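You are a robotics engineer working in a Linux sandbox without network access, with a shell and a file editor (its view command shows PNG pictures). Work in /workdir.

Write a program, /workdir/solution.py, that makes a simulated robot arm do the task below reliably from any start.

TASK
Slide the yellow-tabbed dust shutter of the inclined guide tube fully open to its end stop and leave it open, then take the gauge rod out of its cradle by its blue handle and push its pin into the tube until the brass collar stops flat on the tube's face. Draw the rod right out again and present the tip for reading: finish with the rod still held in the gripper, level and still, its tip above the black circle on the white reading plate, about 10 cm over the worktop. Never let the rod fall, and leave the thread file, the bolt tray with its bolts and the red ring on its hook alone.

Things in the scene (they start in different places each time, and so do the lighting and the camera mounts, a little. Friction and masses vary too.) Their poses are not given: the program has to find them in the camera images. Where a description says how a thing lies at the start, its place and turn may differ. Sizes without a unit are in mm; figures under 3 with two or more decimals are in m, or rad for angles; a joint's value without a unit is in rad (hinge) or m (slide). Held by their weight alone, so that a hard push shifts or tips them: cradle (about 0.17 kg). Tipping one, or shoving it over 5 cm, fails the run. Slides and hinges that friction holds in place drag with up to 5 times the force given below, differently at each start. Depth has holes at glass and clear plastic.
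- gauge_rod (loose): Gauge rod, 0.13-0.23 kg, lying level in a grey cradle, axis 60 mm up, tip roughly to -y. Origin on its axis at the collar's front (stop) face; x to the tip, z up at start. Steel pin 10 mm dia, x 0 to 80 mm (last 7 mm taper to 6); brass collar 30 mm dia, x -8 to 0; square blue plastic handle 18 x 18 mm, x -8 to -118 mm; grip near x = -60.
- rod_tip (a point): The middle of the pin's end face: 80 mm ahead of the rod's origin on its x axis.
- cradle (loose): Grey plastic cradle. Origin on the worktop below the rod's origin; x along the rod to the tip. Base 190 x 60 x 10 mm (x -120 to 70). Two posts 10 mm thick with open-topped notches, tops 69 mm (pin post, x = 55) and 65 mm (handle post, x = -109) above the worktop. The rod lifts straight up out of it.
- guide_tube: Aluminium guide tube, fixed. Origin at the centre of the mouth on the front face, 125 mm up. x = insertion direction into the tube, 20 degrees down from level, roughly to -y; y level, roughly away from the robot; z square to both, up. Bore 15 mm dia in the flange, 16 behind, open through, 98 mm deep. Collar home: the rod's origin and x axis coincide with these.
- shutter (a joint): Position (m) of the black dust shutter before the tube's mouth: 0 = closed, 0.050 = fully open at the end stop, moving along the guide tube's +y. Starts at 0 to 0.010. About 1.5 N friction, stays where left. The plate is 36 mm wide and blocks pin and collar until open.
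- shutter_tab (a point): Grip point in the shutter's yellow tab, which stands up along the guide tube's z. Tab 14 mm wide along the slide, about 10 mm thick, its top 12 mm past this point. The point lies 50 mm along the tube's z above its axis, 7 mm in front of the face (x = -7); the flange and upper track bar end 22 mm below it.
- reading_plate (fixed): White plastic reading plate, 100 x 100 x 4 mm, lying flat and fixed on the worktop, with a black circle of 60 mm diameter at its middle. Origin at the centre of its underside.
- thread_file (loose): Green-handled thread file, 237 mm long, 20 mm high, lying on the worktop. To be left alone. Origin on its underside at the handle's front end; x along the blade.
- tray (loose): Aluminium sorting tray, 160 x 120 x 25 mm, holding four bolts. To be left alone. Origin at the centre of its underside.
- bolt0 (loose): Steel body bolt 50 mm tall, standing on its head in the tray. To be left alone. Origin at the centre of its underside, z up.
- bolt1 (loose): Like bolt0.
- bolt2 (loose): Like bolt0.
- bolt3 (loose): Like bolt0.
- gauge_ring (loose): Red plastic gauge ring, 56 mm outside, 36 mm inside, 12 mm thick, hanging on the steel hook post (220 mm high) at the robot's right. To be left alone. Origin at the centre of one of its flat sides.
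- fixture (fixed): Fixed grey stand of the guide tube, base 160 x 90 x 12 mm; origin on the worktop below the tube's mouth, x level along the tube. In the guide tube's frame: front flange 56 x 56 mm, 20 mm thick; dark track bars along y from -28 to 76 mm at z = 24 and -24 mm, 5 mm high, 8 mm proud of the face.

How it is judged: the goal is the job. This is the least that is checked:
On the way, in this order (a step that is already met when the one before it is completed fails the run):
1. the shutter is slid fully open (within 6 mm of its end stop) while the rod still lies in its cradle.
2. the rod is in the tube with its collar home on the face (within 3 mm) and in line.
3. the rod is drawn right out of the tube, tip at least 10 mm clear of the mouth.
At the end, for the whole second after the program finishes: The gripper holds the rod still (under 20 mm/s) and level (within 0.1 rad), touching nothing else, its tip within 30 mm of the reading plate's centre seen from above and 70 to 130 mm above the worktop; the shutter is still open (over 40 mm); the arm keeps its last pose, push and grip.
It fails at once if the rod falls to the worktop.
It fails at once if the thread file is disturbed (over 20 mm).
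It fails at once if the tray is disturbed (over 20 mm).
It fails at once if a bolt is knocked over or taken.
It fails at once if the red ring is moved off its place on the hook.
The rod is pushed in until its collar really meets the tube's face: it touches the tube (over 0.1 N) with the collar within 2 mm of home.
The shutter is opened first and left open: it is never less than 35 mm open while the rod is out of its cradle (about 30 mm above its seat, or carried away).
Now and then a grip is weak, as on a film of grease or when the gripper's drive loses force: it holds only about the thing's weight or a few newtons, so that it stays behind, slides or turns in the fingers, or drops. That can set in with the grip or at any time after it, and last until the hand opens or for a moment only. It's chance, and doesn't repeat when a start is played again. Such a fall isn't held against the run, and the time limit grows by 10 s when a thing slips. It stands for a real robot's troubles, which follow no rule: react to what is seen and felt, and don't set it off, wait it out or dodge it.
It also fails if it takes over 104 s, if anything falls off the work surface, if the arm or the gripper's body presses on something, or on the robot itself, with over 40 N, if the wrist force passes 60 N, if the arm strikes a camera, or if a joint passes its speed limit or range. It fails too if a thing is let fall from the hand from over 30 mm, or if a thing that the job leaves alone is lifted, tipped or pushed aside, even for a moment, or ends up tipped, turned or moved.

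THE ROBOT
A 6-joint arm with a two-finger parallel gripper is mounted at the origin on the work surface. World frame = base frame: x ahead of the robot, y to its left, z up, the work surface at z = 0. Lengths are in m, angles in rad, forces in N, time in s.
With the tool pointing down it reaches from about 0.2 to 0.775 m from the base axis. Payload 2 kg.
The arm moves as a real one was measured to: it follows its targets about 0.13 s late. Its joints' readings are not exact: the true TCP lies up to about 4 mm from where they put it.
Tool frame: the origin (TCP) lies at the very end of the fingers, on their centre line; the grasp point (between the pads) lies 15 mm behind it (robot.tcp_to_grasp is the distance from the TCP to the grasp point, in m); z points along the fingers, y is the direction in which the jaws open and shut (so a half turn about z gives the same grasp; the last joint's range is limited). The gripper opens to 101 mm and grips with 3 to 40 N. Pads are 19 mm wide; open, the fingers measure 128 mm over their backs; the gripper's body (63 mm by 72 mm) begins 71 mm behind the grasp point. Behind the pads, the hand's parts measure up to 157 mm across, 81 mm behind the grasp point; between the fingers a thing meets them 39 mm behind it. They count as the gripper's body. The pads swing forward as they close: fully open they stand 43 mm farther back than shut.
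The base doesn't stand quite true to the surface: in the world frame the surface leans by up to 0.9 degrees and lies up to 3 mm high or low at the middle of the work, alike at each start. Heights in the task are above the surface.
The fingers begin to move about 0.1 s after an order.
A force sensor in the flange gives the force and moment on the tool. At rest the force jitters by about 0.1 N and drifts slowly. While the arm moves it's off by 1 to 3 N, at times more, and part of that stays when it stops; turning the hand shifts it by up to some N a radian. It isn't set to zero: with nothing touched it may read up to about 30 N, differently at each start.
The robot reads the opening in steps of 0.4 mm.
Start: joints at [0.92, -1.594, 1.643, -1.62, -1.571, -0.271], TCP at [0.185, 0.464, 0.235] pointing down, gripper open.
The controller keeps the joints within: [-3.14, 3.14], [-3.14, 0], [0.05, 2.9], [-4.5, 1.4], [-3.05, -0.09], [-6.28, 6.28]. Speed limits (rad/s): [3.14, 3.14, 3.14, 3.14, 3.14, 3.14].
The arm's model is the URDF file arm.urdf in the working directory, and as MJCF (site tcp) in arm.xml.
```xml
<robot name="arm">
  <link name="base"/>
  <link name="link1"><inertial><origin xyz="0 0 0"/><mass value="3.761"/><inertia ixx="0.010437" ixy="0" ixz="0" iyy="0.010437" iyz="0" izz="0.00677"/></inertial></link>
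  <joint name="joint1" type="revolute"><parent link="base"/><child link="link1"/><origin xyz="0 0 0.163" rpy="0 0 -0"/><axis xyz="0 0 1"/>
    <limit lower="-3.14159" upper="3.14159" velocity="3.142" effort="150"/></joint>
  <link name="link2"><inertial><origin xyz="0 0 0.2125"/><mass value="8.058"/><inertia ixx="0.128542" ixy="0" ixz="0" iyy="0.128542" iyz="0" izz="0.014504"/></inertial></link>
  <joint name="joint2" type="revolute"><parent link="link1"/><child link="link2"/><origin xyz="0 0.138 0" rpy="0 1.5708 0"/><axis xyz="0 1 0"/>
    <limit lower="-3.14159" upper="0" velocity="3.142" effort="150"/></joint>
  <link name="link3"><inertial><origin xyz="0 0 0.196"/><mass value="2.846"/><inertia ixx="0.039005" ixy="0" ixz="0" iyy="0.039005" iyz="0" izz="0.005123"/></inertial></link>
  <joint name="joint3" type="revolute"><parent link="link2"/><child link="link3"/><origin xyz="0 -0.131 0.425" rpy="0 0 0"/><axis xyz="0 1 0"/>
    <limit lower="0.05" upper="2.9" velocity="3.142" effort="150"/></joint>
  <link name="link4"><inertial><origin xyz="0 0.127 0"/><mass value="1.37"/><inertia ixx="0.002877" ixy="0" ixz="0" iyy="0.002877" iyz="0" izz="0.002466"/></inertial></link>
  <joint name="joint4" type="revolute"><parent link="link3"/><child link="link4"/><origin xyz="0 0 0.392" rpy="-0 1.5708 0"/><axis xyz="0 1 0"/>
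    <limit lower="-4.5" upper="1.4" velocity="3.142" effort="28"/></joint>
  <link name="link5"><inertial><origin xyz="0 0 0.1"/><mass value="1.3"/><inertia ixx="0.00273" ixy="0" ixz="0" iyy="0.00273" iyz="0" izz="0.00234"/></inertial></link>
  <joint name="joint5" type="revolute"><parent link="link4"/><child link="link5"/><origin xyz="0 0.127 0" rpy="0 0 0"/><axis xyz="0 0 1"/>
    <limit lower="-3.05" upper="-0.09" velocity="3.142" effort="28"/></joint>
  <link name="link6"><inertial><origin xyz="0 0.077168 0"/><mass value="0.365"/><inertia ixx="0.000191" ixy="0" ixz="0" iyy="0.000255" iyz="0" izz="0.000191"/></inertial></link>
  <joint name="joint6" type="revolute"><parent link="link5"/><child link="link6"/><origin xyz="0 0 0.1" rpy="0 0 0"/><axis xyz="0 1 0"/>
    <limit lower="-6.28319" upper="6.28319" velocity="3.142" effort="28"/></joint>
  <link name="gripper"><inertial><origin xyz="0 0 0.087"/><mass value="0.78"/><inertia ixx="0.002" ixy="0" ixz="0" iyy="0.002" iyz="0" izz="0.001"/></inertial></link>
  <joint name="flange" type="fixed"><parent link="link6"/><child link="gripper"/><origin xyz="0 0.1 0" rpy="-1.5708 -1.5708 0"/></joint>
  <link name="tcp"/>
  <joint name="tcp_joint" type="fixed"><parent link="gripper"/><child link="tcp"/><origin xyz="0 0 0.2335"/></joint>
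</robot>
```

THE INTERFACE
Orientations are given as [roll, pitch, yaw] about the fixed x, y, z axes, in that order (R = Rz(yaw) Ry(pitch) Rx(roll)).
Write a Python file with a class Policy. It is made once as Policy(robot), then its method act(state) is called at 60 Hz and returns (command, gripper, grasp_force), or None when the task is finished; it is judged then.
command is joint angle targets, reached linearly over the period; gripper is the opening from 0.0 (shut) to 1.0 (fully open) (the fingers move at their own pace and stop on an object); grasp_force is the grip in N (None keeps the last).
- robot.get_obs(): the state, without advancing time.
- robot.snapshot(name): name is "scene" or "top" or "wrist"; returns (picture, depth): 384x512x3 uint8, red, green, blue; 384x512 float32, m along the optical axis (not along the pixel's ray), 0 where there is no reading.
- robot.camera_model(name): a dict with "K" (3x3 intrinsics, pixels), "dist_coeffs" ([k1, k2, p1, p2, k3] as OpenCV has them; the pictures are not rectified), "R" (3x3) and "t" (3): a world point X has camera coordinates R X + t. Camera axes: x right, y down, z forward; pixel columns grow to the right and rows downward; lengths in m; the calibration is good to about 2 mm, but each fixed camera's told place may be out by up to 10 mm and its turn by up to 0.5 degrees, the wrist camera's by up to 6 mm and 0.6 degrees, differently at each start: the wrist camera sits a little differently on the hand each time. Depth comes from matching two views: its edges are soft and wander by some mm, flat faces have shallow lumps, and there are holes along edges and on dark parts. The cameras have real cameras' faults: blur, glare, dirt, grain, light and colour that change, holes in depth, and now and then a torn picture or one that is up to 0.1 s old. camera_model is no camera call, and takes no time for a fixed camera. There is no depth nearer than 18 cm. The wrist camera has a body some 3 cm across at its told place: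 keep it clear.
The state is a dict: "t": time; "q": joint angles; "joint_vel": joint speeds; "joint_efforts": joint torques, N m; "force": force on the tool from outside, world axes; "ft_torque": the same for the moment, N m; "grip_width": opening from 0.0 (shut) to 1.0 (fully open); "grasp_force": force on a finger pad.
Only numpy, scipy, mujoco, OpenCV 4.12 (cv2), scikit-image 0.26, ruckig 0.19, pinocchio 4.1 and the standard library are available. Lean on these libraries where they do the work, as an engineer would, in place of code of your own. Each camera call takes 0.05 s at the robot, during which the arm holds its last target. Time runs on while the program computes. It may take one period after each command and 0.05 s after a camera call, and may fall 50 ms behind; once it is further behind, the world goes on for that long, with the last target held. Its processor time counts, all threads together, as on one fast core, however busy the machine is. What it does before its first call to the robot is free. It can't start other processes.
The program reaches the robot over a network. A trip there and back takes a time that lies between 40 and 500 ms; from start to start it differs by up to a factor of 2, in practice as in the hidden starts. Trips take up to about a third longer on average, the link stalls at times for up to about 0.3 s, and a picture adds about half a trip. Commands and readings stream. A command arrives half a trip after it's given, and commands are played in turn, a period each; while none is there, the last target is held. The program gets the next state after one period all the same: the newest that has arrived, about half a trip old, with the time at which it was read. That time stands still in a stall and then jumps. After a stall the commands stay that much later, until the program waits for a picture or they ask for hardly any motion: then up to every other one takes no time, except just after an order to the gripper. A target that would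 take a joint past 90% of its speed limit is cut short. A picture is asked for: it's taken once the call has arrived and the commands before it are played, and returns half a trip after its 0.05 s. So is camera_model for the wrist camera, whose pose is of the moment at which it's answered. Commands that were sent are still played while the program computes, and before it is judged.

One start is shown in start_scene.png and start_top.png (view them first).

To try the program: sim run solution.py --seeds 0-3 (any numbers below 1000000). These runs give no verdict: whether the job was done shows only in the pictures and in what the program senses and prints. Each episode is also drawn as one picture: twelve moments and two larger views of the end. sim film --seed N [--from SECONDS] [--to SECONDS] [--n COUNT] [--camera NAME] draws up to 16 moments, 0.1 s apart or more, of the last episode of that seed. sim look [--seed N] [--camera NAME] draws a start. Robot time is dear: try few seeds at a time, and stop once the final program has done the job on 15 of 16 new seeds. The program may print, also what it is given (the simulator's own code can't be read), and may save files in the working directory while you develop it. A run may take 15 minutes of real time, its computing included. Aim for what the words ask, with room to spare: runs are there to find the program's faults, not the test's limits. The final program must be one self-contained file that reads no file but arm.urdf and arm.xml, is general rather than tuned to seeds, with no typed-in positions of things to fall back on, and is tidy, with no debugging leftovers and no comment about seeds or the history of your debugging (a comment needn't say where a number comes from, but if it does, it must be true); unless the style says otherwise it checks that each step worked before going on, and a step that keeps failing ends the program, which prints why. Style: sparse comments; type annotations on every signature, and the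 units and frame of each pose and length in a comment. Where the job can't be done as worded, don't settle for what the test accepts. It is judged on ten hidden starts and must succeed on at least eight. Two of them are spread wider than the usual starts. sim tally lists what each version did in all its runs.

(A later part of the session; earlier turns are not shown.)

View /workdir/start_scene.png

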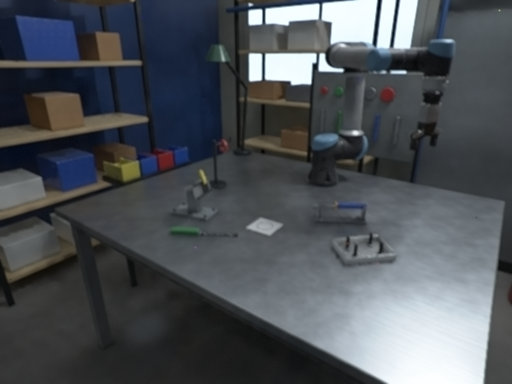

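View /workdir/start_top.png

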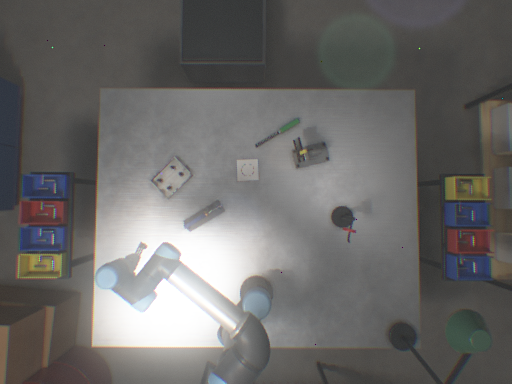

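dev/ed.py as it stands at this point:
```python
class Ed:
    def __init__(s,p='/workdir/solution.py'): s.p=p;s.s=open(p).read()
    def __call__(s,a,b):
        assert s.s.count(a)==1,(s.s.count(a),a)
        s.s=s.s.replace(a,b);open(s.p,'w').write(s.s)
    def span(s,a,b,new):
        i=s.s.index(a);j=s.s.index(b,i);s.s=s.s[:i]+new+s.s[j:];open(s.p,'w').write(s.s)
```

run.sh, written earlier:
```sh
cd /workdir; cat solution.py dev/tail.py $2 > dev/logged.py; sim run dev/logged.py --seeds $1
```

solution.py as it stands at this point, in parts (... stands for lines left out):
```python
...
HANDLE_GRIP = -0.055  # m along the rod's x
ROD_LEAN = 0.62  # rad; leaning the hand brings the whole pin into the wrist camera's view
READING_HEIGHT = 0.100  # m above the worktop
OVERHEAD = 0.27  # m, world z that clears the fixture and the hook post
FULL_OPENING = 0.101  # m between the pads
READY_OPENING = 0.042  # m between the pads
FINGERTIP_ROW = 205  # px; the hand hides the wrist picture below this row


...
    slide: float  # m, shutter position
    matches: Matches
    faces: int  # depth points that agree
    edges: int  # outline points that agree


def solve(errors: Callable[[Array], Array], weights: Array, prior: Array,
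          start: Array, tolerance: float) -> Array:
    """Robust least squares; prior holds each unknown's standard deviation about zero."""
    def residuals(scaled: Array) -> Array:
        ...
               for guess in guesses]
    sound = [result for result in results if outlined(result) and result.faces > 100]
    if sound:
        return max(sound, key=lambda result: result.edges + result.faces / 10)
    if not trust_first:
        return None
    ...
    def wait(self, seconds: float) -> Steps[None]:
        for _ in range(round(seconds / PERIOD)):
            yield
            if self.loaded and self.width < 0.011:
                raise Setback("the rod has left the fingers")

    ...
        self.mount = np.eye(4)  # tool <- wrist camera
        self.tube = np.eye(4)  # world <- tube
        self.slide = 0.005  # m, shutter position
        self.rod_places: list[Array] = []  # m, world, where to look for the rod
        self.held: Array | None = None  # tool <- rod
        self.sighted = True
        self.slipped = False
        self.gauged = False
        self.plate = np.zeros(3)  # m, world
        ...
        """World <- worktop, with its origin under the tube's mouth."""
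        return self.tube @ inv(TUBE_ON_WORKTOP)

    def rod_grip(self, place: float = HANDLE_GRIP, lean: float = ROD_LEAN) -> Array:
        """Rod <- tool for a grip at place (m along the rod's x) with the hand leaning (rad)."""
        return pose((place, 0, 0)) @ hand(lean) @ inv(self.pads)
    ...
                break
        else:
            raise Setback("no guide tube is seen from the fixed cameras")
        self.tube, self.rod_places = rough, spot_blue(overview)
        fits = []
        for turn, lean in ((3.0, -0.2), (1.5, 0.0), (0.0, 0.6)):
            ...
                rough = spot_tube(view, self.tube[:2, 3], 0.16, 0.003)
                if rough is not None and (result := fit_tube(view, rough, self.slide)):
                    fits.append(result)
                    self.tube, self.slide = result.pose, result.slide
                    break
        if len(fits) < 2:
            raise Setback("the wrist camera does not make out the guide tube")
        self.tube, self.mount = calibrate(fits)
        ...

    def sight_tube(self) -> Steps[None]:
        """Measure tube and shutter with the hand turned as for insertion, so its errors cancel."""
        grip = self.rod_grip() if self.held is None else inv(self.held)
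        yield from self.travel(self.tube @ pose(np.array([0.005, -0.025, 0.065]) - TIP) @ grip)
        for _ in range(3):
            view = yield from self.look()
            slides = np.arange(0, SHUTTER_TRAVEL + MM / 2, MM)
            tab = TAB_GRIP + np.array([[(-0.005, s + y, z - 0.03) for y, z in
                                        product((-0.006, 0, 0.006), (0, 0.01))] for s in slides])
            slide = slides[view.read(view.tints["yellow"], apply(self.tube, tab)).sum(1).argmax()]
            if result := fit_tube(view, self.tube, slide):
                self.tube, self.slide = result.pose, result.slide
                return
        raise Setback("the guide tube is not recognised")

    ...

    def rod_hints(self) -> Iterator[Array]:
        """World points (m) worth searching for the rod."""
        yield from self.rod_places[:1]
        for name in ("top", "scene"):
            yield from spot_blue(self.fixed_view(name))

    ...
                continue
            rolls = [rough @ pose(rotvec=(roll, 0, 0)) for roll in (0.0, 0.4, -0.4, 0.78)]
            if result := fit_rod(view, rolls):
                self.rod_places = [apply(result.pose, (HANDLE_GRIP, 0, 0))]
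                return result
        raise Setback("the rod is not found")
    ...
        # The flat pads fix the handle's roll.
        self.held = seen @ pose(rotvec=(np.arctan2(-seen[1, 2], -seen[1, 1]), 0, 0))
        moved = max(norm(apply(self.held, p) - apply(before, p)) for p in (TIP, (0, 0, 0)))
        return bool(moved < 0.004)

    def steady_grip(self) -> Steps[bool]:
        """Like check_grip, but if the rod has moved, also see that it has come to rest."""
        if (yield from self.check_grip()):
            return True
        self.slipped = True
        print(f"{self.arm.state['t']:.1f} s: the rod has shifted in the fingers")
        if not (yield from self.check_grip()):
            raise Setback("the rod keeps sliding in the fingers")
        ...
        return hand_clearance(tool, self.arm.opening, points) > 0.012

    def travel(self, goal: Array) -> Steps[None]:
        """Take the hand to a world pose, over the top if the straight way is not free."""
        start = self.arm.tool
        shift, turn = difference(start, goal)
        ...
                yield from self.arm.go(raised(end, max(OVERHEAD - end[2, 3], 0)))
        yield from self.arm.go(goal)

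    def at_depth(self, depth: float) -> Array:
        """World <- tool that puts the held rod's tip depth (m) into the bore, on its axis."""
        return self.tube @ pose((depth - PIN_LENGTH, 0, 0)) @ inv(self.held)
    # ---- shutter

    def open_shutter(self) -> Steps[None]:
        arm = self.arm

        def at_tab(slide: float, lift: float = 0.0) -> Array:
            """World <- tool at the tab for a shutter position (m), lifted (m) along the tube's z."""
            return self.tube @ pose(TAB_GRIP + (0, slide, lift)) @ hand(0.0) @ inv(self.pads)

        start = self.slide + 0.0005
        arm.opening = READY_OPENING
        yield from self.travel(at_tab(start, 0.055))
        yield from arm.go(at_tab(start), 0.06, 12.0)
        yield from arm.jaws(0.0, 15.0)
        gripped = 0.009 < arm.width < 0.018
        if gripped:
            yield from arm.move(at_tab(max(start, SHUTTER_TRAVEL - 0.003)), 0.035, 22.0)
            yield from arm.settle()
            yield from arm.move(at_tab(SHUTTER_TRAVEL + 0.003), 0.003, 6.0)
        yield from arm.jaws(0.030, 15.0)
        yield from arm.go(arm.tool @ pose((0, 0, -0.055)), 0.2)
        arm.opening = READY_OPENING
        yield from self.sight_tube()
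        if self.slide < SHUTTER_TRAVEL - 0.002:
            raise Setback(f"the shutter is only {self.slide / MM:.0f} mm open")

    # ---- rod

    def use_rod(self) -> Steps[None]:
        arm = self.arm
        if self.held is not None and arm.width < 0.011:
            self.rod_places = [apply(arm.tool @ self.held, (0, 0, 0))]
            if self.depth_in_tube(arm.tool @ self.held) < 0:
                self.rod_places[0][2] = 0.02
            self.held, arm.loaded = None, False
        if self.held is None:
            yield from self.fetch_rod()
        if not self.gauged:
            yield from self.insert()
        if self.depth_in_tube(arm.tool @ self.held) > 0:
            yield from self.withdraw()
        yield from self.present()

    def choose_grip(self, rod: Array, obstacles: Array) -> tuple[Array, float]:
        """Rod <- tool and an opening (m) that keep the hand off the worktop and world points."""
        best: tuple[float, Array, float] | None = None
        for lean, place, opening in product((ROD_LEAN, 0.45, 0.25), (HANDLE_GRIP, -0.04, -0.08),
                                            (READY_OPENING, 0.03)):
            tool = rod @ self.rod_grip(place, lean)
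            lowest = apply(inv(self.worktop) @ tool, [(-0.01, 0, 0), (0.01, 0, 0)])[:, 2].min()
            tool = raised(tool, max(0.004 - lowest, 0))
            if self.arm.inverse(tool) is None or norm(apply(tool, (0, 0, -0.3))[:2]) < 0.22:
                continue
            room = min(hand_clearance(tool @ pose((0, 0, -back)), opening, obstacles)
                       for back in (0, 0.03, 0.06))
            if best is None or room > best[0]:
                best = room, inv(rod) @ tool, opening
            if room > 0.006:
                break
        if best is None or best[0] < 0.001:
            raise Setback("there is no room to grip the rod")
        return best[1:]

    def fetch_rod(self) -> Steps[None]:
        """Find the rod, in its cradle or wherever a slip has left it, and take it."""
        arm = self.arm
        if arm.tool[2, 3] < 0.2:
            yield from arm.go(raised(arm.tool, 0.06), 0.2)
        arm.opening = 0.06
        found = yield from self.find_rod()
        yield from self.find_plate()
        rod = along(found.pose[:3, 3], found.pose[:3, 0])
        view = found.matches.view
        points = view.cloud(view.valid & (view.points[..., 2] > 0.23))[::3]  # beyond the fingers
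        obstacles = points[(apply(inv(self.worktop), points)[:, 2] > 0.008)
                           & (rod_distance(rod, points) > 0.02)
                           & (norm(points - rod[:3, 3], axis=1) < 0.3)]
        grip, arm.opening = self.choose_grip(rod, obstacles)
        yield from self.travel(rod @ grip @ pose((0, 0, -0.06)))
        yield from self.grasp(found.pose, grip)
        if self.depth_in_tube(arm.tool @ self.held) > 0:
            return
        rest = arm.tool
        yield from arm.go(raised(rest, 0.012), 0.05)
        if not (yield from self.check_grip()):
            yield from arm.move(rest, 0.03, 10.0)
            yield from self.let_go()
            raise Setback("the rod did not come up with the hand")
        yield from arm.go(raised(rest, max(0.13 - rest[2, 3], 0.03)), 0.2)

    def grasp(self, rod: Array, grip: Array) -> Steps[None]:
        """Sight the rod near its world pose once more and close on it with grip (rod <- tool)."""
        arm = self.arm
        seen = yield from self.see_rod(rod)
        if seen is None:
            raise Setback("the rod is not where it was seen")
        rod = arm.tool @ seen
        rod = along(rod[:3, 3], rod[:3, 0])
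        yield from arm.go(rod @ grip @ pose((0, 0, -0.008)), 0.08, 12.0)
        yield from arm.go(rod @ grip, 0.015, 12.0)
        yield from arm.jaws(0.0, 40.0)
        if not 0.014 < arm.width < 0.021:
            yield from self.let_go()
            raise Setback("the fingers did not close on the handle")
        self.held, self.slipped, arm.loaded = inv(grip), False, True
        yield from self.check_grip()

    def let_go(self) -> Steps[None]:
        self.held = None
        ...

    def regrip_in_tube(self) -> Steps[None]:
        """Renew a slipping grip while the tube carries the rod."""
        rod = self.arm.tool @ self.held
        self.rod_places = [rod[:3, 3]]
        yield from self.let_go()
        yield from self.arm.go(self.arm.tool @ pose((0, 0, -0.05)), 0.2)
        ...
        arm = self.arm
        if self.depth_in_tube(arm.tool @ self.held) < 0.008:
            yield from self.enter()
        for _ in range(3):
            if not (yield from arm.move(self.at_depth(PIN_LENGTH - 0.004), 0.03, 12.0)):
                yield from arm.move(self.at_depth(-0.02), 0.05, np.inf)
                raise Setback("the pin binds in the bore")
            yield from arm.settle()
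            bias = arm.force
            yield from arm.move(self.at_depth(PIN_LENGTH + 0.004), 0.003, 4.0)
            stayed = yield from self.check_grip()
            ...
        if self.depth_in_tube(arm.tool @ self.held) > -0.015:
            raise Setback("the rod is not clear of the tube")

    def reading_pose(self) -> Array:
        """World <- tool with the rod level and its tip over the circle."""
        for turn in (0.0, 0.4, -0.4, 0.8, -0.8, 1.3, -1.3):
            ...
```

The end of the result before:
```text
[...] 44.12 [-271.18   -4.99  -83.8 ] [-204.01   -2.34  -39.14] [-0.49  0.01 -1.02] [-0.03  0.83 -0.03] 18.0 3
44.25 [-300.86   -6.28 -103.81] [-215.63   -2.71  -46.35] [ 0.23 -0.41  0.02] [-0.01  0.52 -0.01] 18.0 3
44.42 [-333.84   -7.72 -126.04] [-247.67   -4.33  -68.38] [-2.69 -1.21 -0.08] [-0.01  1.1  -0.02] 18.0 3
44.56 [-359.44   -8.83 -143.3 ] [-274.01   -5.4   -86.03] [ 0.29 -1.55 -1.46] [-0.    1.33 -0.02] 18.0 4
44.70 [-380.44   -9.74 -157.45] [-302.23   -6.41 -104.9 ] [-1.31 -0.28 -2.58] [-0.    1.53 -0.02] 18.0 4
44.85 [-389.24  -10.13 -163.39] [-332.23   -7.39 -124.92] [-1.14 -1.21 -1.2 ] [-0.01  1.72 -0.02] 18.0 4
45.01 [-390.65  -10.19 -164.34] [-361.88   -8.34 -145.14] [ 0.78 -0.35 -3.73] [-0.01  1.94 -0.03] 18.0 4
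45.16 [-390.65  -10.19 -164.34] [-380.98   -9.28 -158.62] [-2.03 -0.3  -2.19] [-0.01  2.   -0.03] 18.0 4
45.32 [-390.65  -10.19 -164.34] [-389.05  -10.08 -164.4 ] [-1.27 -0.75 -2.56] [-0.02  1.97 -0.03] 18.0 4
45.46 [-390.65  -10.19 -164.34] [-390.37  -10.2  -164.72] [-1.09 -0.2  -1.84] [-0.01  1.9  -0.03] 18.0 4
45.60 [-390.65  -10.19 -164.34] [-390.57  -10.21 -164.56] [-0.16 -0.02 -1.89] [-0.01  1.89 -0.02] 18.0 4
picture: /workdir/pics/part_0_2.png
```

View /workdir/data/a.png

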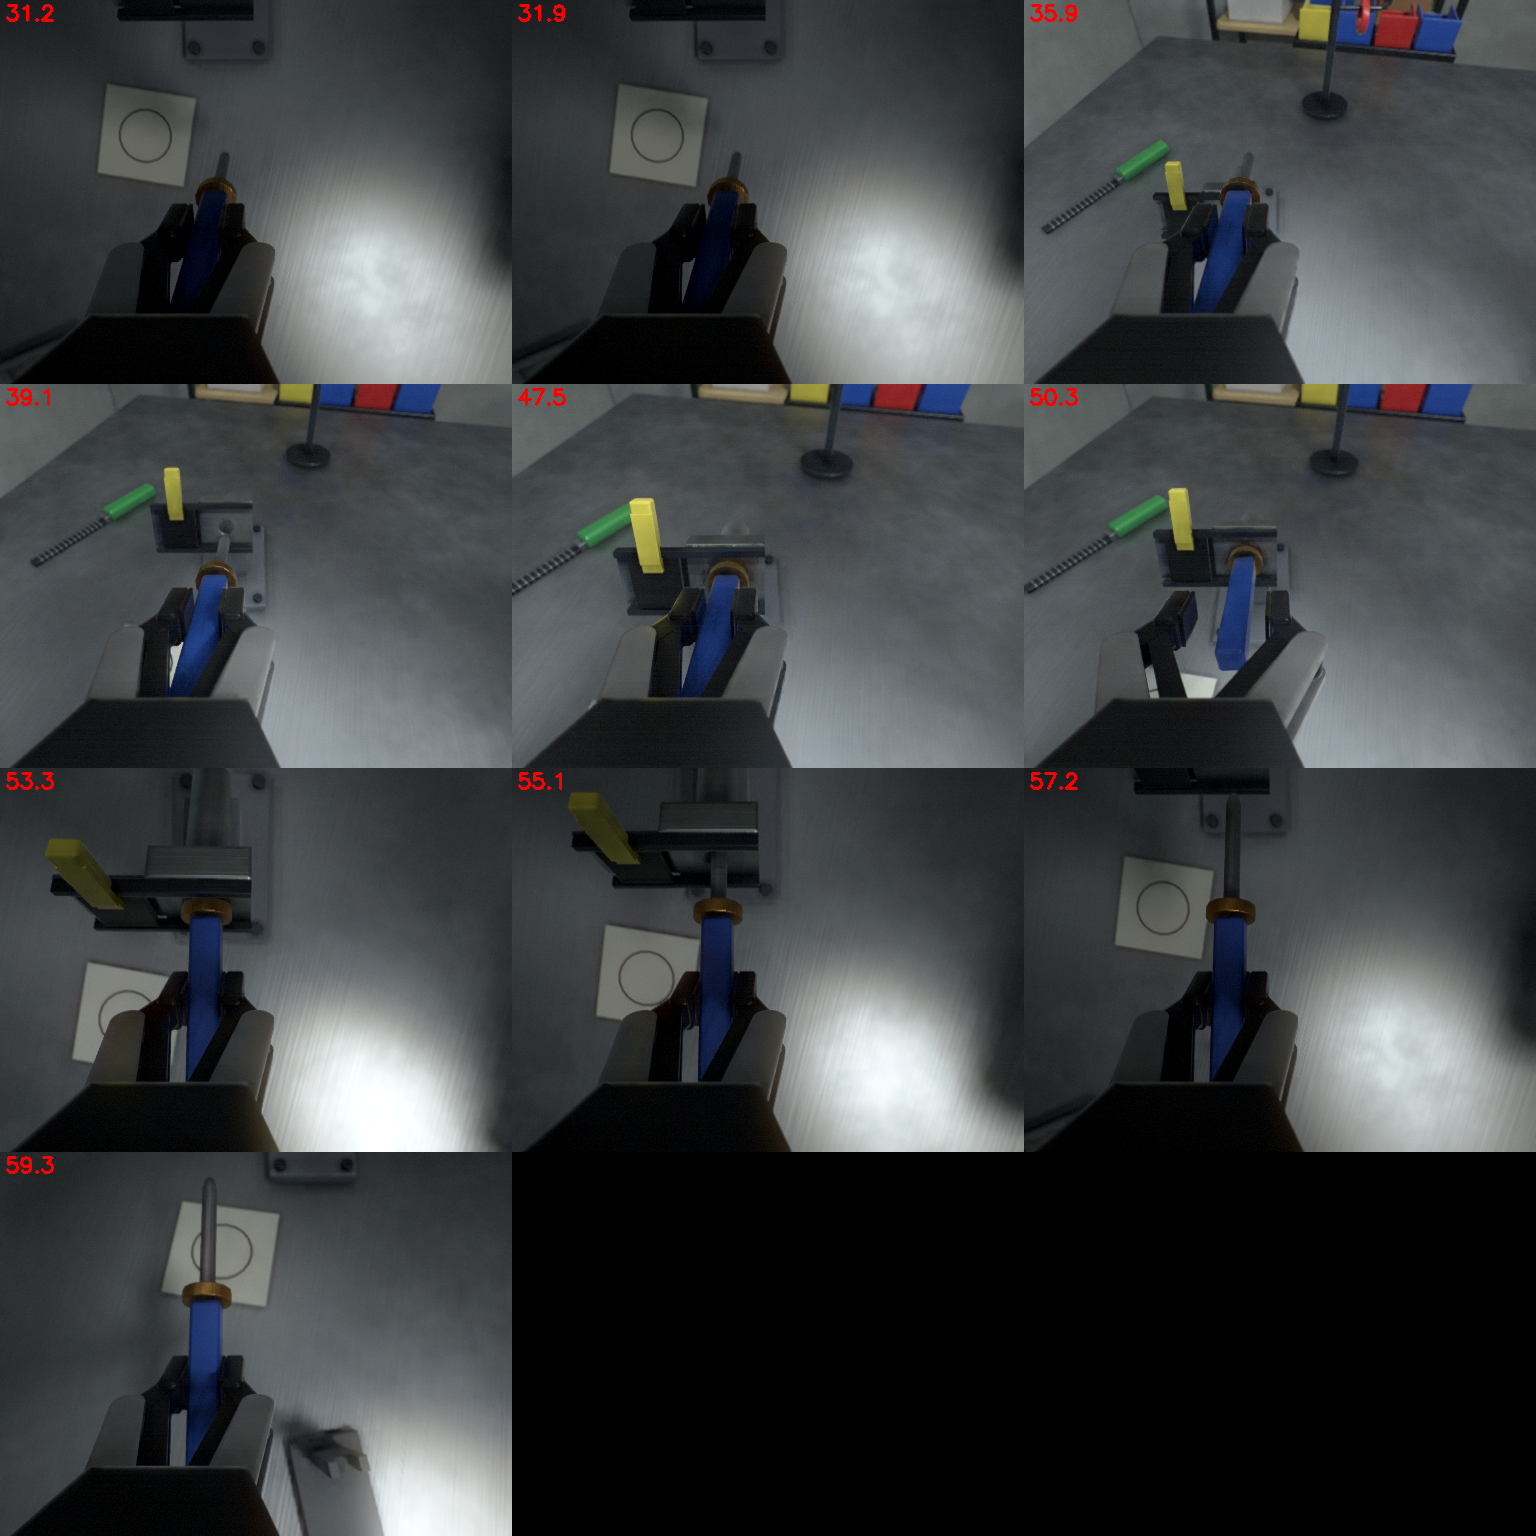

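```bash
cd /workdir/dev; python - <<'E'
from ed import Ed
rep=Ed()
rep('''OVERHEAD = 0.27  # m, world z that clears the fixture and the hook post
''','''STEEPEST_READING_LEAN = 0.9  # rad; beyond this the wrist would come down among the things
CARRY_HEIGHT = 0.175  # m, world z of the TCP; a rod that swings down still clears the cradle
LOW_THINGS = 0.075  # m, world z above the cradle, the bolts and the file
STANDOFF = -0.035  # m, the tip's place on the tube's x before and after insertion
''')
rep('''        self.sighted = True
''','''        self.sighted_lean = np.inf  # rad, the grip for which the tube was last measured
''')
rep('''    def rod_grip(self, place''','''    @property
    def lean(self) -> float:
        """How far (rad) the hand leans towards the held rod's tip, or will for the usual grip."""
        return ROD_LEAN if self.held is None else float(np.arctan2(*self.held[2::-2, 0]))

    @property
    def pin_depth(self) -> float:
        """depth_in_tube (m) of the held rod."""
        return self.depth_in_tube(self.arm.tool @ self.held)

    def rod_grip(self, place''')
rep.span('''        grip = self.rod_grip() if self.held is None''','''        for _ in range(3):
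            view = yield from self.look()
            slides''','''        grip = self.rod_grip() if self.held is None else inv(self.held)
        # The tip's place (m, tube frame) that shows the whole tube above the fingers.
        tip = np.array([np.interp(self.lean, (0.65, 0.7), (0.005, STANDOFF)), -0.025,
                        np.interp(self.lean, (0.7, 1.25), (0.07, 0.0))])
        yield from self.travel(self.tube @ pose(tip - TIP) @ grip)
''')
rep('''                self.tube, self.slide = result.pose, result.slide
                return
''','''                self.tube, self.slide, self.sighted_lean = result.pose, result.slide, self.lean
                return
''')
rep('''        return bool(moved < 0.004)
''','''        self.slipped |= bool(moved > 0.004 or self.arm.state["grasp_force"] < 15.0)
        return bool(moved <= 0.004)
''')
rep('''        self.slipped = True
        print(''','''        print(''')
rep.span('''        """Take the hand to a world pose, over''','''    def at_depth''','''        """Take the hand to a world pose, rising as far as needed to pass over things."""
        def free(start: Array, end: Array) -> bool:
            shift, turn = difference(start, end)
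            tools = [between(start, shift, turn, share) for share in np.linspace(0.05, 0.95, 15)]
            lowest = min(tool[2, 3] if self.held is None
                         else min(tool[2, 3], apply(tool @ self.held, TIP)[2]) for tool in tools)
            return lowest > LOW_THINGS and all(map(self.clear_of_fixture, tools))

        for height in (0.0, 0.15, 0.21, 0.27, 0.33):  # m, world z
            above = [raised(end, max(height - end[2, 3], 0)) for end in (self.arm.tool, goal)]
            if free(*above):
                break
        for waypoint in (*above, goal):
            if abs(waypoint - self.arm.tool).max() > 1e-4:
                yield from self.arm.go(waypoint)

''')
rep.span('''    def use_rod(self)''','''    def choose_grip''','''    def use_rod(self) -> Steps[None]:
        """Take up the job with the rod from wherever it stands."""
        arm = self.arm
        if self.held is not None and arm.width < EMPTY_WIDTH:
            lost = (arm.tool @ self.held)[:3, 3]
            self.rod_place = lost if self.pin_depth > 0 else np.array([*lost[:2], 0.0])
            self.held, arm.loaded = None, False
        if self.held is None:
            yield from self.fetch_rod()
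        if not self.gauged or self.lean > STEEPEST_READING_LEAN:
            yield from self.insert()
        if self.pin_depth > 0:
            yield from self.withdraw()
        yield from self.present()

''')
rep("self.loaded and self.width < 0.011","self.loaded and self.width < EMPTY_WIDTH")
rep('''FINGERTIP_ROW =''','''EMPTY_WIDTH = 0.011  # m between the pads; narrower than this, they hold no handle
FINGERTIP_ROW =''')
rep("        self.rod_places: list[Array] = []  # m, world, where to look for the rod\n","        self.rod_place: Array | None = None  # m, world, where to look for the rod first\n")
rep("self.tube, self.rod_places = rough, spot_blue(overview)","self.tube, self.rod_place = rough, next(iter(spot_blue(overview)), None)")
rep("        yield from self.rod_places[:1]\n","        if self.rod_place is not None:\n            yield self.rod_place\n")
rep("self.rod_places = [apply(result.pose, (HANDLE_GRIP, 0, 0))]","self.rod_place = result.pose[:3, 3]")
rep.span('''        if self.depth_in_tube(arm.tool @ self.held) > 0:
            return
        rest''','''    def grasp(self''','''        if self.pin_depth > 0:
            return
        rest = arm.tool
        yield from arm.go(raised(rest, 0.012), 0.05)
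        yield from self.check_grip()
        if self.slipped:
            yield from arm.move(rest, 0.03, 10.0)
            yield from self.let_go()
            raise Setback("the rod did not come up with the hand")
        yield from arm.go(raised(rest, max(CARRY_HEIGHT - rest[2, 3], 0.03)), 0.25)

''')
rep('''        self.held, self.slipped, arm.loaded = inv(grip), False, True
        yield from self.check_grip()
''','''        self.held, arm.loaded = inv(grip), True
        yield from self.check_grip()
        self.slipped = False
''')
rep.span('''        rod = self.arm.tool @ self.held
        self.rod_places''','''    def reading_pose''','''        arm = self.arm
        rod = arm.tool @ self.held
        self.rod_place = rod[:3, 3]
        yield from self.let_go()
        yield from arm.go(arm.tool @ pose((0, 0, -0.025)), 0.2)
        yield from arm.go(rod @ self.rod_grip() @ pose((0, 0, -0.06)), 0.2)
        yield from self.grasp(rod, self.rod_grip())

    def enter(self) -> Steps[None]:
        """Line the rod up before the mouth and ease its tip in."""
        arm = self.arm
        for _ in range(4):
            if abs(self.lean - self.sighted_lean) > 0.2:
                yield from self.sight_tube()
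            yield from self.travel(self.at_depth(STANDOFF))
            if (yield from self.steady_grip()):
                break
        else:
            raise Setback("the rod does not stay in line with the tube")
        if self.slide < SHUTTER_TRAVEL - 0.01:
            raise Failure("the shutter has been knocked shut")
        eased_in = ((yield from arm.move(self.at_depth(-0.004), 0.06, 8.0))
                    and (yield from arm.move(self.at_depth(0.014), 0.009, 6.0)))
        clear = self.at_depth(STANDOFF)
        if eased_in:
            yield from self.check_grip()
        if not eased_in or self.pin_depth < 0.006:
            yield from arm.move(clear, 0.1, np.inf)
            self.sighted_lean = np.inf
            raise Setback("the tip did not enter the mouth")

    def push_home(self) -> Steps[None]:
        """Push the pin in until the collar is both felt and seen to rest on the face."""
        arm = self.arm
        if not (yield from arm.move(self.at_depth(PIN_LENGTH - 0.004), 0.03, 12.0)):
            yield from arm.move(self.at_depth(STANDOFF), 0.05, np.inf)
            self.sighted_lean = np.inf
            raise Setback("the pin binds in the bore")
        yield from arm.settle()
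        bias = arm.force
        yield from arm.move(self.at_depth(PIN_LENGTH + 0.004), 0.003, 6.0)
        yield from self.check_grip()
        push = (bias - arm.force) @ self.tube[:3, 0]
        gap = PIN_LENGTH - self.depth_in_tube(arm.forward(arm.state["q"]) @ self.held)
        self.gauged |= bool(push > 4.0 and abs(gap) < 0.0025)
        yield from arm.move(pose(-0.002 * self.tube[:3, 0]) @ arm.tool, 0.02, np.inf)

    def insert(self) -> Steps[None]:
        if self.pin_depth < 0.006:
            yield from self.enter()
        for _ in range(3):
            yield from self.push_home()
            if self.slipped and self.pin_depth > 0.05:
                yield from self.regrip_in_tube()
            if self.gauged:
                return
        raise Setback("the collar does not meet the face")

    def withdraw(self) -> Steps[None]:
        arm = self.arm
        yield from arm.go(self.at_depth(0.045), 0.06)
        yield from self.check_grip()
        if self.slipped:
            yield from self.insert()
            raise Setback("the grip gave way in the tube and has been renewed")
        yield from arm.go(self.at_depth(STANDOFF), 0.1)
        yield from self.steady_grip()
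        if self.pin_depth > -0.015:
            raise Setback("the rod is not clear of the tube")

''')
rep('''        for _ in range(3):
            yield from self.travel(self.reading_pose())
            if (yield from self.check_grip()):
                return
''','''        for _ in range(3):
            if self.lean > STEEPEST_READING_LEAN:
                raise Setback("the rod has swung too far in the fingers to be presented")
            yield from self.travel(self.reading_pose())
            if (yield from self.steady_grip()):
                return
''')
rep('''    edges: int  # outline points that agree
''','''    edges: int  # outline points that agree

    def support(self) -> float:
        return self.edges + self.faces / 10
''')
rep("key=lambda result: result.edges + result.faces / 10)","key=Fit.support)")
E
cat > inj.py <<'E'
_P=Policy
class Policy(_P):
    weak=None;done=False
    def act(s,st):
        o=super().act(st)
        if o is None:return o
        if not hasattr(s,'mode'): s.mode,s.kind=MODES.get(s.tag,DEFAULT);print('mode',s.mode,s.kind)
        if s.held is not None and not s.done and s.arm.loaded:
            d=s.depth_in_tube(s.arm.tool@s.held);z=s.arm.tool[2,3];y=s.arm.tool[1,3]
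            go={'carry':z>.135 and not s.gauged,'mid':z>.135 and y<s.tube[1,3]+.3,'out':s.gauged and 0<d<.07,'late':s.gauged and d<0 and z<.135,'near':-.025<d and not s.gauged,'in':.02<d and not s.gauged,'out2':s.gauged and 0<d<.03}[s.mode]
            if go: s.done=True;s.weak=True;s.t0=st['t'];s.P('INJECT')
        if s.weak and s.arm.opening>.01:s.weak=False
        if s.weak and s.kind=='drop': return (o[0],.3 if st['t']<s.t0+.5 else 0.,o[2])
        return (o[0],o[1],3.0) if s.weak else o
    def fetch_rod(s):
        yield from super().fetch_rod();s.P('fetched')
    def choose_grip(s,rod,ob):
        s.P('rod',_show(rod));s.save();o=super().choose_grip(rod,ob);s.P('choice',_show(o[0]),o[1]);return o
DEFAULT=('mid','drop')
MODES={'6572':('near','weak'),'2289':('out2','weak')}
E
bash run.sh 1-4 dev/inj.py
```

```text
seed 1: ran (64.36 s, 2.43 s of it while the program computed)
  peaks (forces smoothed over 0.04 s; joint_speed as a share of its limit): {'wrist_N': 21.82, 'joint_speed': 0.73}
  printed:
    tag 6572
    mode near weak
    8.4 tube [455.24 -47.91 121.64   0.77  20.54 -76.31] 3.1 mount [  88.21   28.16 -169.92] plate 0.78
    18.6 sight [ 0.52  0.37 -0.35 -0.03 -0.14  0.38] slide 49.7
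    21.2 rod [373.2  288.76  57.48   0.     0.74 -66.54]
    21.2 choice [-46.28  -0.   -12.21 180.   -35.52   0.  ] 0.042
    26.2 grip True [  45.19    0.21   18.38 -179.8   -34.82   -0.35] w 16.9 N 35 F [-2.89 -7.42 -2.83] depth -1000.0
    27.7 grip True [  45.05    0.39   18.46 -179.7   -34.94   -0.52] w 16.9 N 35 F [-0.59 -7.44 -6.84] depth -1000.0
    29.2 fetched
    31.0 grip True [  44.56    0.47   18.13 -179.55  -34.84   -0.79] w 16.9 N 35 F [-1.22 -6.42 -5.37] depth -35.6
    31.8 INJECT
    34.8 grip False [   2.8    -0.12   43.1  -174.09  -80.99   -5.98] w 18.0 N 3 F [-1.43 -6.93 -5.3 ] depth -1000.0
    36.0 s, gauging and presenting: the tip did not enter the mouth
    39.1 sight [ 0.92 -2.95 -0.38 -0.32  0.14 -0.95] slide 50.0
    40.7 grip True [   2.82    0.17   43.34 -170.54  -80.89   -9.58] w 18.0 N 3 F [-0.86 -6.82 -8.57] depth -34.7
    44.5 grip True [   2.94   -0.01   43.36 -168.31  -80.55  -11.84] w 18.0 N 3 F [-1.62 -6.78 -8.88] depth 14.0
    49.8 grip True [   3.13   -0.07   42.51 -168.4   -80.52  -11.75] w 18.0 N 4 F [-9.69 -8.39 -6.84] depth 79.8
    56.3 grip True [  44.66    0.77   19.15 -179.98  -35.48   -0.04] w 17.2 N 35 F [-6.11 -8.51 -1.85] depth 78.3
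    58.2 grip True [  44.93    0.69   18.04 -179.97  -35.34   -0.06] w 16.9 N 35 F [-0.03 -4.85 -6.08] depth 44.6
    60.3 grip True [ 44.77   1.05  18.32 179.98 -34.45   0.03] w 16.9 N 35 F [-0.46 -7.28 -5.05] depth -34.9
    62.4 grip True [  44.78    1.01   18.33 -179.98  -34.63   -0.04] w 16.9 N 35 F [-1.19 -6.79 -6.43] depth -1000.0
    Done: the tube is gauged and the tip is presented.
    62.4 end tip-plate [ 0.12  0.02 99.74] pitch -0.003 plate [ 0.52  0.07 -0.  ] 0.78
seed 2: ran (76.69 s, 3.08 s of it while the program computed)
  peaks (forces smoothed over 0.04 s; joint_speed as a share of its limit): {'wrist_N': 20.14, 'joint_speed': 0.73}
  printed:
    tag 2289
    mode out2 weak
    8.1 tube [ 473.05 -203.85  120.19    0.76   20.86 -101.29] 5.9 mount [  91.02   23.78 -173.82] plate 0.82
    18.2 sight [ 0.31  0.58  0.17  0.   -0.17  0.11] slide 50.2
    21.1 rod [474.37 263.42  58.26   0.     0.66 -74.49]
    21.1 choice [-46.28   0.   -12.21 180.   -35.52   0.  ] 0.042
    25.9 grip True [  45.11    0.19   17.18 -179.94  -35.17   -0.1 ] w 16.9 N 35 F [ 3.39 -4.14 -4.67] depth -1000.0
    27.2 grip True [ 44.93   0.12  17.2  179.99 -35.29   0.02] w 16.9 N 35 F [ 5.47 -3.39 -9.1 ] depth -1000.0
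    28.6 fetched
    30.6 grip True [ 45.01  -0.04  17.31 179.95 -35.24   0.09] w 16.9 N 35 F [ 4.33 -4.03 -8.78] depth -35.0
    34.6 grip True [  45.04    0.06   17.32 -179.98  -35.09   -0.03] w 16.9 N 35 F [ 3.95 -3.53 -8.81] depth 14.0
    39.7 grip True [ 45.22  -0.18  16.58 179.97 -34.96   0.05] w 16.9 N 36 F [-4.43 -5.05 -4.62] depth 79.6
    41.6 grip True [  45.14    0.05   17.26 -180.    -34.95   -0.  ] w 16.9 N 35 F [ 5.14 -3.1  -8.86] depth 45.5
    42.4 INJECT
    43.6 grip True [ 44.08   0.09  18.7  179.97 -35.17   0.05] w 18.0 N 4 F [ 4.47 -3.33 -8.21] depth -34.9
    46.0 grip False [   5.47   -0.43   42.06 -177.7   -77.82   -2.36] w 18.0 N 4 F [ 4.72 -3.51 -7.65] depth -1000.0
    46.0 s: the rod has shifted in the fingers
    46.6 grip True [   5.49   -0.4    41.92 -177.15  -77.82   -2.91] w 18.0 N 4 F [ 4.92 -3.09 -7.9 ] depth -1000.0
    46.6 s, gauging and presenting: the rod has swung too far in the fingers to be presented
    50.5 sight [ 1.25 -2.3  -0.67 -0.14  0.09 -0.24] slide 50.5
    51.9 grip False [   1.14   -0.43   42.54 -173.05  -81.83   -7.02] w 18.0 N 4 F [ 4.11 -4.29 -9.53] depth -35.4
    51.9 s: the rod has shifted in the fingers
    52.4 grip True [   1.07   -0.48   42.69 -171.01  -81.95   -9.08] w 18.0 N 4 F [ 4.03 -4.22 -9.18] depth -35.4
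    53.8 grip True [   0.93   -0.45   42.48 -169.43  -82.05  -10.67] w 18.0 N 4 F [ 3.61 -4.09 -9.1 ] depth -35.2
    57.5 grip True [   1.1    -0.48   42.68 -167.74  -81.97  -12.38] w 18.0 N 4 F [ 3.28 -3.58 -9.15] depth 14.2
    62.5 grip True [   0.86   -0.67   41.66 -167.8   -81.98  -12.31] w 18.0 N 4 F [-4.72 -4.7  -7.88] depth 78.9
    68.8 grip True [  45.57    0.47   17.63 -179.99  -35.54   -0.02] w 17.2 N 35 F [ 1.55 -4.6  -4.7 ] depth 77.5
    70.5 grip True [  45.3     0.49   17.53 -179.98  -35.47   -0.04] w 17.2 N 35 F [ 4.74 -3.4  -8.55] depth 44.9
    72.4 grip True [ 45.24   0.53  17.67 179.38 -35.06   1.09] w 17.2 N 35 F [ 3.72 -3.   -8.11] depth -34.8
    74.7 grip True [ 45.35   0.3   17.78 179.39 -35.15   1.07] w 17.2 N 35 F [ 4.44 -3.81 -8.53] depth -1000.0
    Done: the tube is gauged and the tip is presented.
    74.7 end tip-plate [ 0.22 -0.2  99.84] pitch -0.002 plate [ 0.52  0.09 -0.  ] 0.82
seed 3: ran (83.28 s, 3.41 s of it while the program computed)
  peaks (forces smoothed over 0.04 s; joint_speed as a share of its limit): {'wrist_N': 21.89, 'joint_speed': 0.68}
  printed:
    tag 26042
    mode mid drop
    8.4 tube [ 571.34 -202.28  121.45    0.83   20.75  -87.02] 0.9 mount [  86.12   23.77 -171.01] plate 0.84
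    18.8 sight [ 0.48  0.38  0.24  0.02 -0.15  0.47] slide 50.0
    21.4 rod [381.99 243.71  56.85   0.     0.57 -60.6 ]
    21.4 choice [-46.28   0.   -12.21 180.   -35.52   0.  ] 0.042
    26.3 grip True [ 45.33  -0.05  17.88 179.61 -34.78   0.69] w 16.9 N 35 F [0.31 1.01 4.27] depth -1000.0
    27.7 grip True [ 45.18   0.07  17.88 179.47 -34.95   0.92] w 16.9 N 35 F [ 3.5   1.77 -0.65] depth -1000.0
    29.2 fetched
    30.1 INJECT
    31.1 s, gauging and presenting: the rod has left the fingers
    32.8 rod [469.43 -32.29  11.52  -0.    -2.32 -71.25]
    32.8 choice [-45.89  -0.    -2.49 180.   -35.52   0.  ] 0.042
    38.6 grip True [  39.53    0.06   25.08 -179.93  -34.91   -0.13] w 17.2 N 18 F [1.86 1.57 2.93] depth -1000.0
    40.0 grip False [  36.7     0.24   28.17 -179.72  -37.62   -0.45] w 15.8 N 43 F [ 2.8   0.86 -0.32] depth -1000.0
    41.9 s, gauging and presenting: the rod did not come up with the hand
    44.5 rod [470.52 -32.65  11.22   0.    -2.38 -72.69]
    44.5 choice [-45.86   0.    -2.09 180.   -35.52   0.  ] 0.042
    50.1 grip True [  39.07    0.26   25.29 -179.93  -35.46   -0.11] w 16.5 N 31 F [1.31 1.44 3.98] depth -1000.0
    51.5 grip False [  29.86    0.15   33.29 -179.64  -43.57   -0.52] w 16.5 N 27 F [2.13 1.22 0.04] depth -1000.0
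    53.5 s, gauging and presenting: the rod did not come up with the hand
    56.2 rod [470.77 -30.77  11.34   0.    -2.39 -73.01]
    56.2 choice [-45.87   0.    -2.18 180.   -35.52   0.  ] 0.042
    61.8 grip True [  39.12    0.29   25.37 -179.82  -35.47   -0.3 ] w 16.1 N 36 F [0.64 1.75 4.5 ] depth -1000.0
    63.1 grip True [ 39.    -0.07  25.42 179.91 -35.59   0.15] w 16.1 N 36 F [ 2.28  0.5  -0.24] depth -1000.0
    64.7 fetched
    66.2 grip True [  38.42    0.54   25.   -179.67  -35.55   -0.56] w 16.1 N 36 F [ 2.42  0.08 -0.91] depth -35.7
    70.0 grip True [  38.39    0.51   25.02 -179.55  -35.62   -0.78] w 16.1 N 36 F [ 1.92  1.08 -0.55] depth 13.7
    74.9 grip True [  38.37    0.39   24.58 -179.59  -35.49   -0.71] w 16.1 N 37 F [-5.4  -0.26  2.78] depth 78.8
    76.8 grip True [  38.64    0.46   25.11 -179.57  -35.48   -0.75] w 16.1 N 36 F [ 3.09  1.18 -0.48] depth 45.7
    78.8 grip True [  38.39    0.49   25.   -179.6   -35.61   -0.69] w 16.1 N 36 F [ 3.3   0.74 -0.13] depth -35.1
    81.2 grip True [ 38.46  -0.02  25.14 179.94 -35.54   0.1 ] w 16.1 N 36 F [ 2.98  0.74 -0.26] depth -1000.0
    Done: the tube is gauged and the tip is presented.
    81.2 end tip-plate [ -0.38  -0.17 100.02] pitch 0.001 plate [0.54 0.12 0.  ] 0.84
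seed 4: ran (71.38 s, 2.68 s of it while the program computed)
  peaks (forces smoothed over 0.04 s; joint_speed as a share of its limit): {'wrist_N': 19.93, 'joint_speed': 0.68}
  printed:
    tag 67422
    mode mid drop
    8.3 tube [ 624.13 -205.68  122.37    0.55   21.01 -101.04] 5.9 mount [  86.11   24.64 -179.26] plate 0.64
    18.2 sight [ 0.15  0.64 -0.03  0.09 -0.23  0.38] slide 49.9
    20.5 rod [542.81 179.91  58.68   0.     0.83 -74.32]
    20.5 choice [-46.28  -0.   -12.21 180.   -35.52   0.  ] 0.042
    25.3 grip True [  45.31    0.53   17.29 -179.85  -35.3    -0.26] w 16.9 N 35 F [-4.6  -3.77 -3.68] depth -1000.0
    26.7 grip True [  45.2     0.44   17.31 -179.71  -35.39   -0.51] w 16.9 N 35 F [-2.59 -3.55 -7.23] depth -1000.0
    28.0 fetched
    28.7 INJECT
    29.7 s, gauging and presenting: the rod has left the fingers
    33.5 rod [628.91  10.73  13.63   0.    -2.79 -57.36]
    33.5 choice [-32.99  -0.    -3.51 180.   -25.78   0.  ] 0.042
    39.2 grip True [ 31.43   0.06  11.43 179.88 -25.9    0.28] w 16.1 N 36 F [-4.16 -4.55 -3.36] depth -1000.0
    40.4 grip True [ 31.37   0.07  11.4  179.92 -25.9    0.18] w 16.1 N 36 F [-2.23 -4.58 -7.06] depth -1000.0
    41.9 fetched
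    43.7 grip True [ 31.42   0.22  11.35 180.   -25.93   0.01] w 16.1 N 36 F [-3.09 -1.92 -5.3 ] depth -34.9
    47.3 grip True [  31.33    0.41   11.39 -179.8   -26.04   -0.47] w 16.1 N 36 F [-2.01 -1.57 -5.24] depth 13.7
    52.6 s, gauging and presenting: the rod is not seen in the fingers
    56.0 s, gauging and presenting: the rod is not seen in the fingers
    59.4 s, gauging and presenting: the rod is not seen in the fingers
    62.8 s, gauging and presenting: the rod is not seen in the fingers
    66.1 s, gauging and presenting: the rod is not seen in the fingers
    69.4 s, gauging and presenting: the rod is not seen in the fingers
    Stopped: gauging and presenting failed 7 times
    69.4 end tip-plate [ -97.27 -404.44   91.42] pitch -0.355 plate [0.71 0.12 0.  ] 0.82
seed 1 drawn, picture: /workdir/pics/film_21_1.png
seed 2 drawn, picture: /workdir/pics/film_21_2.png
seed 3 drawn, picture: /workdir/pics/film_21_3.png
seed 4 drawn, picture: /workdir/pics/film_21_4.png
4 run
```

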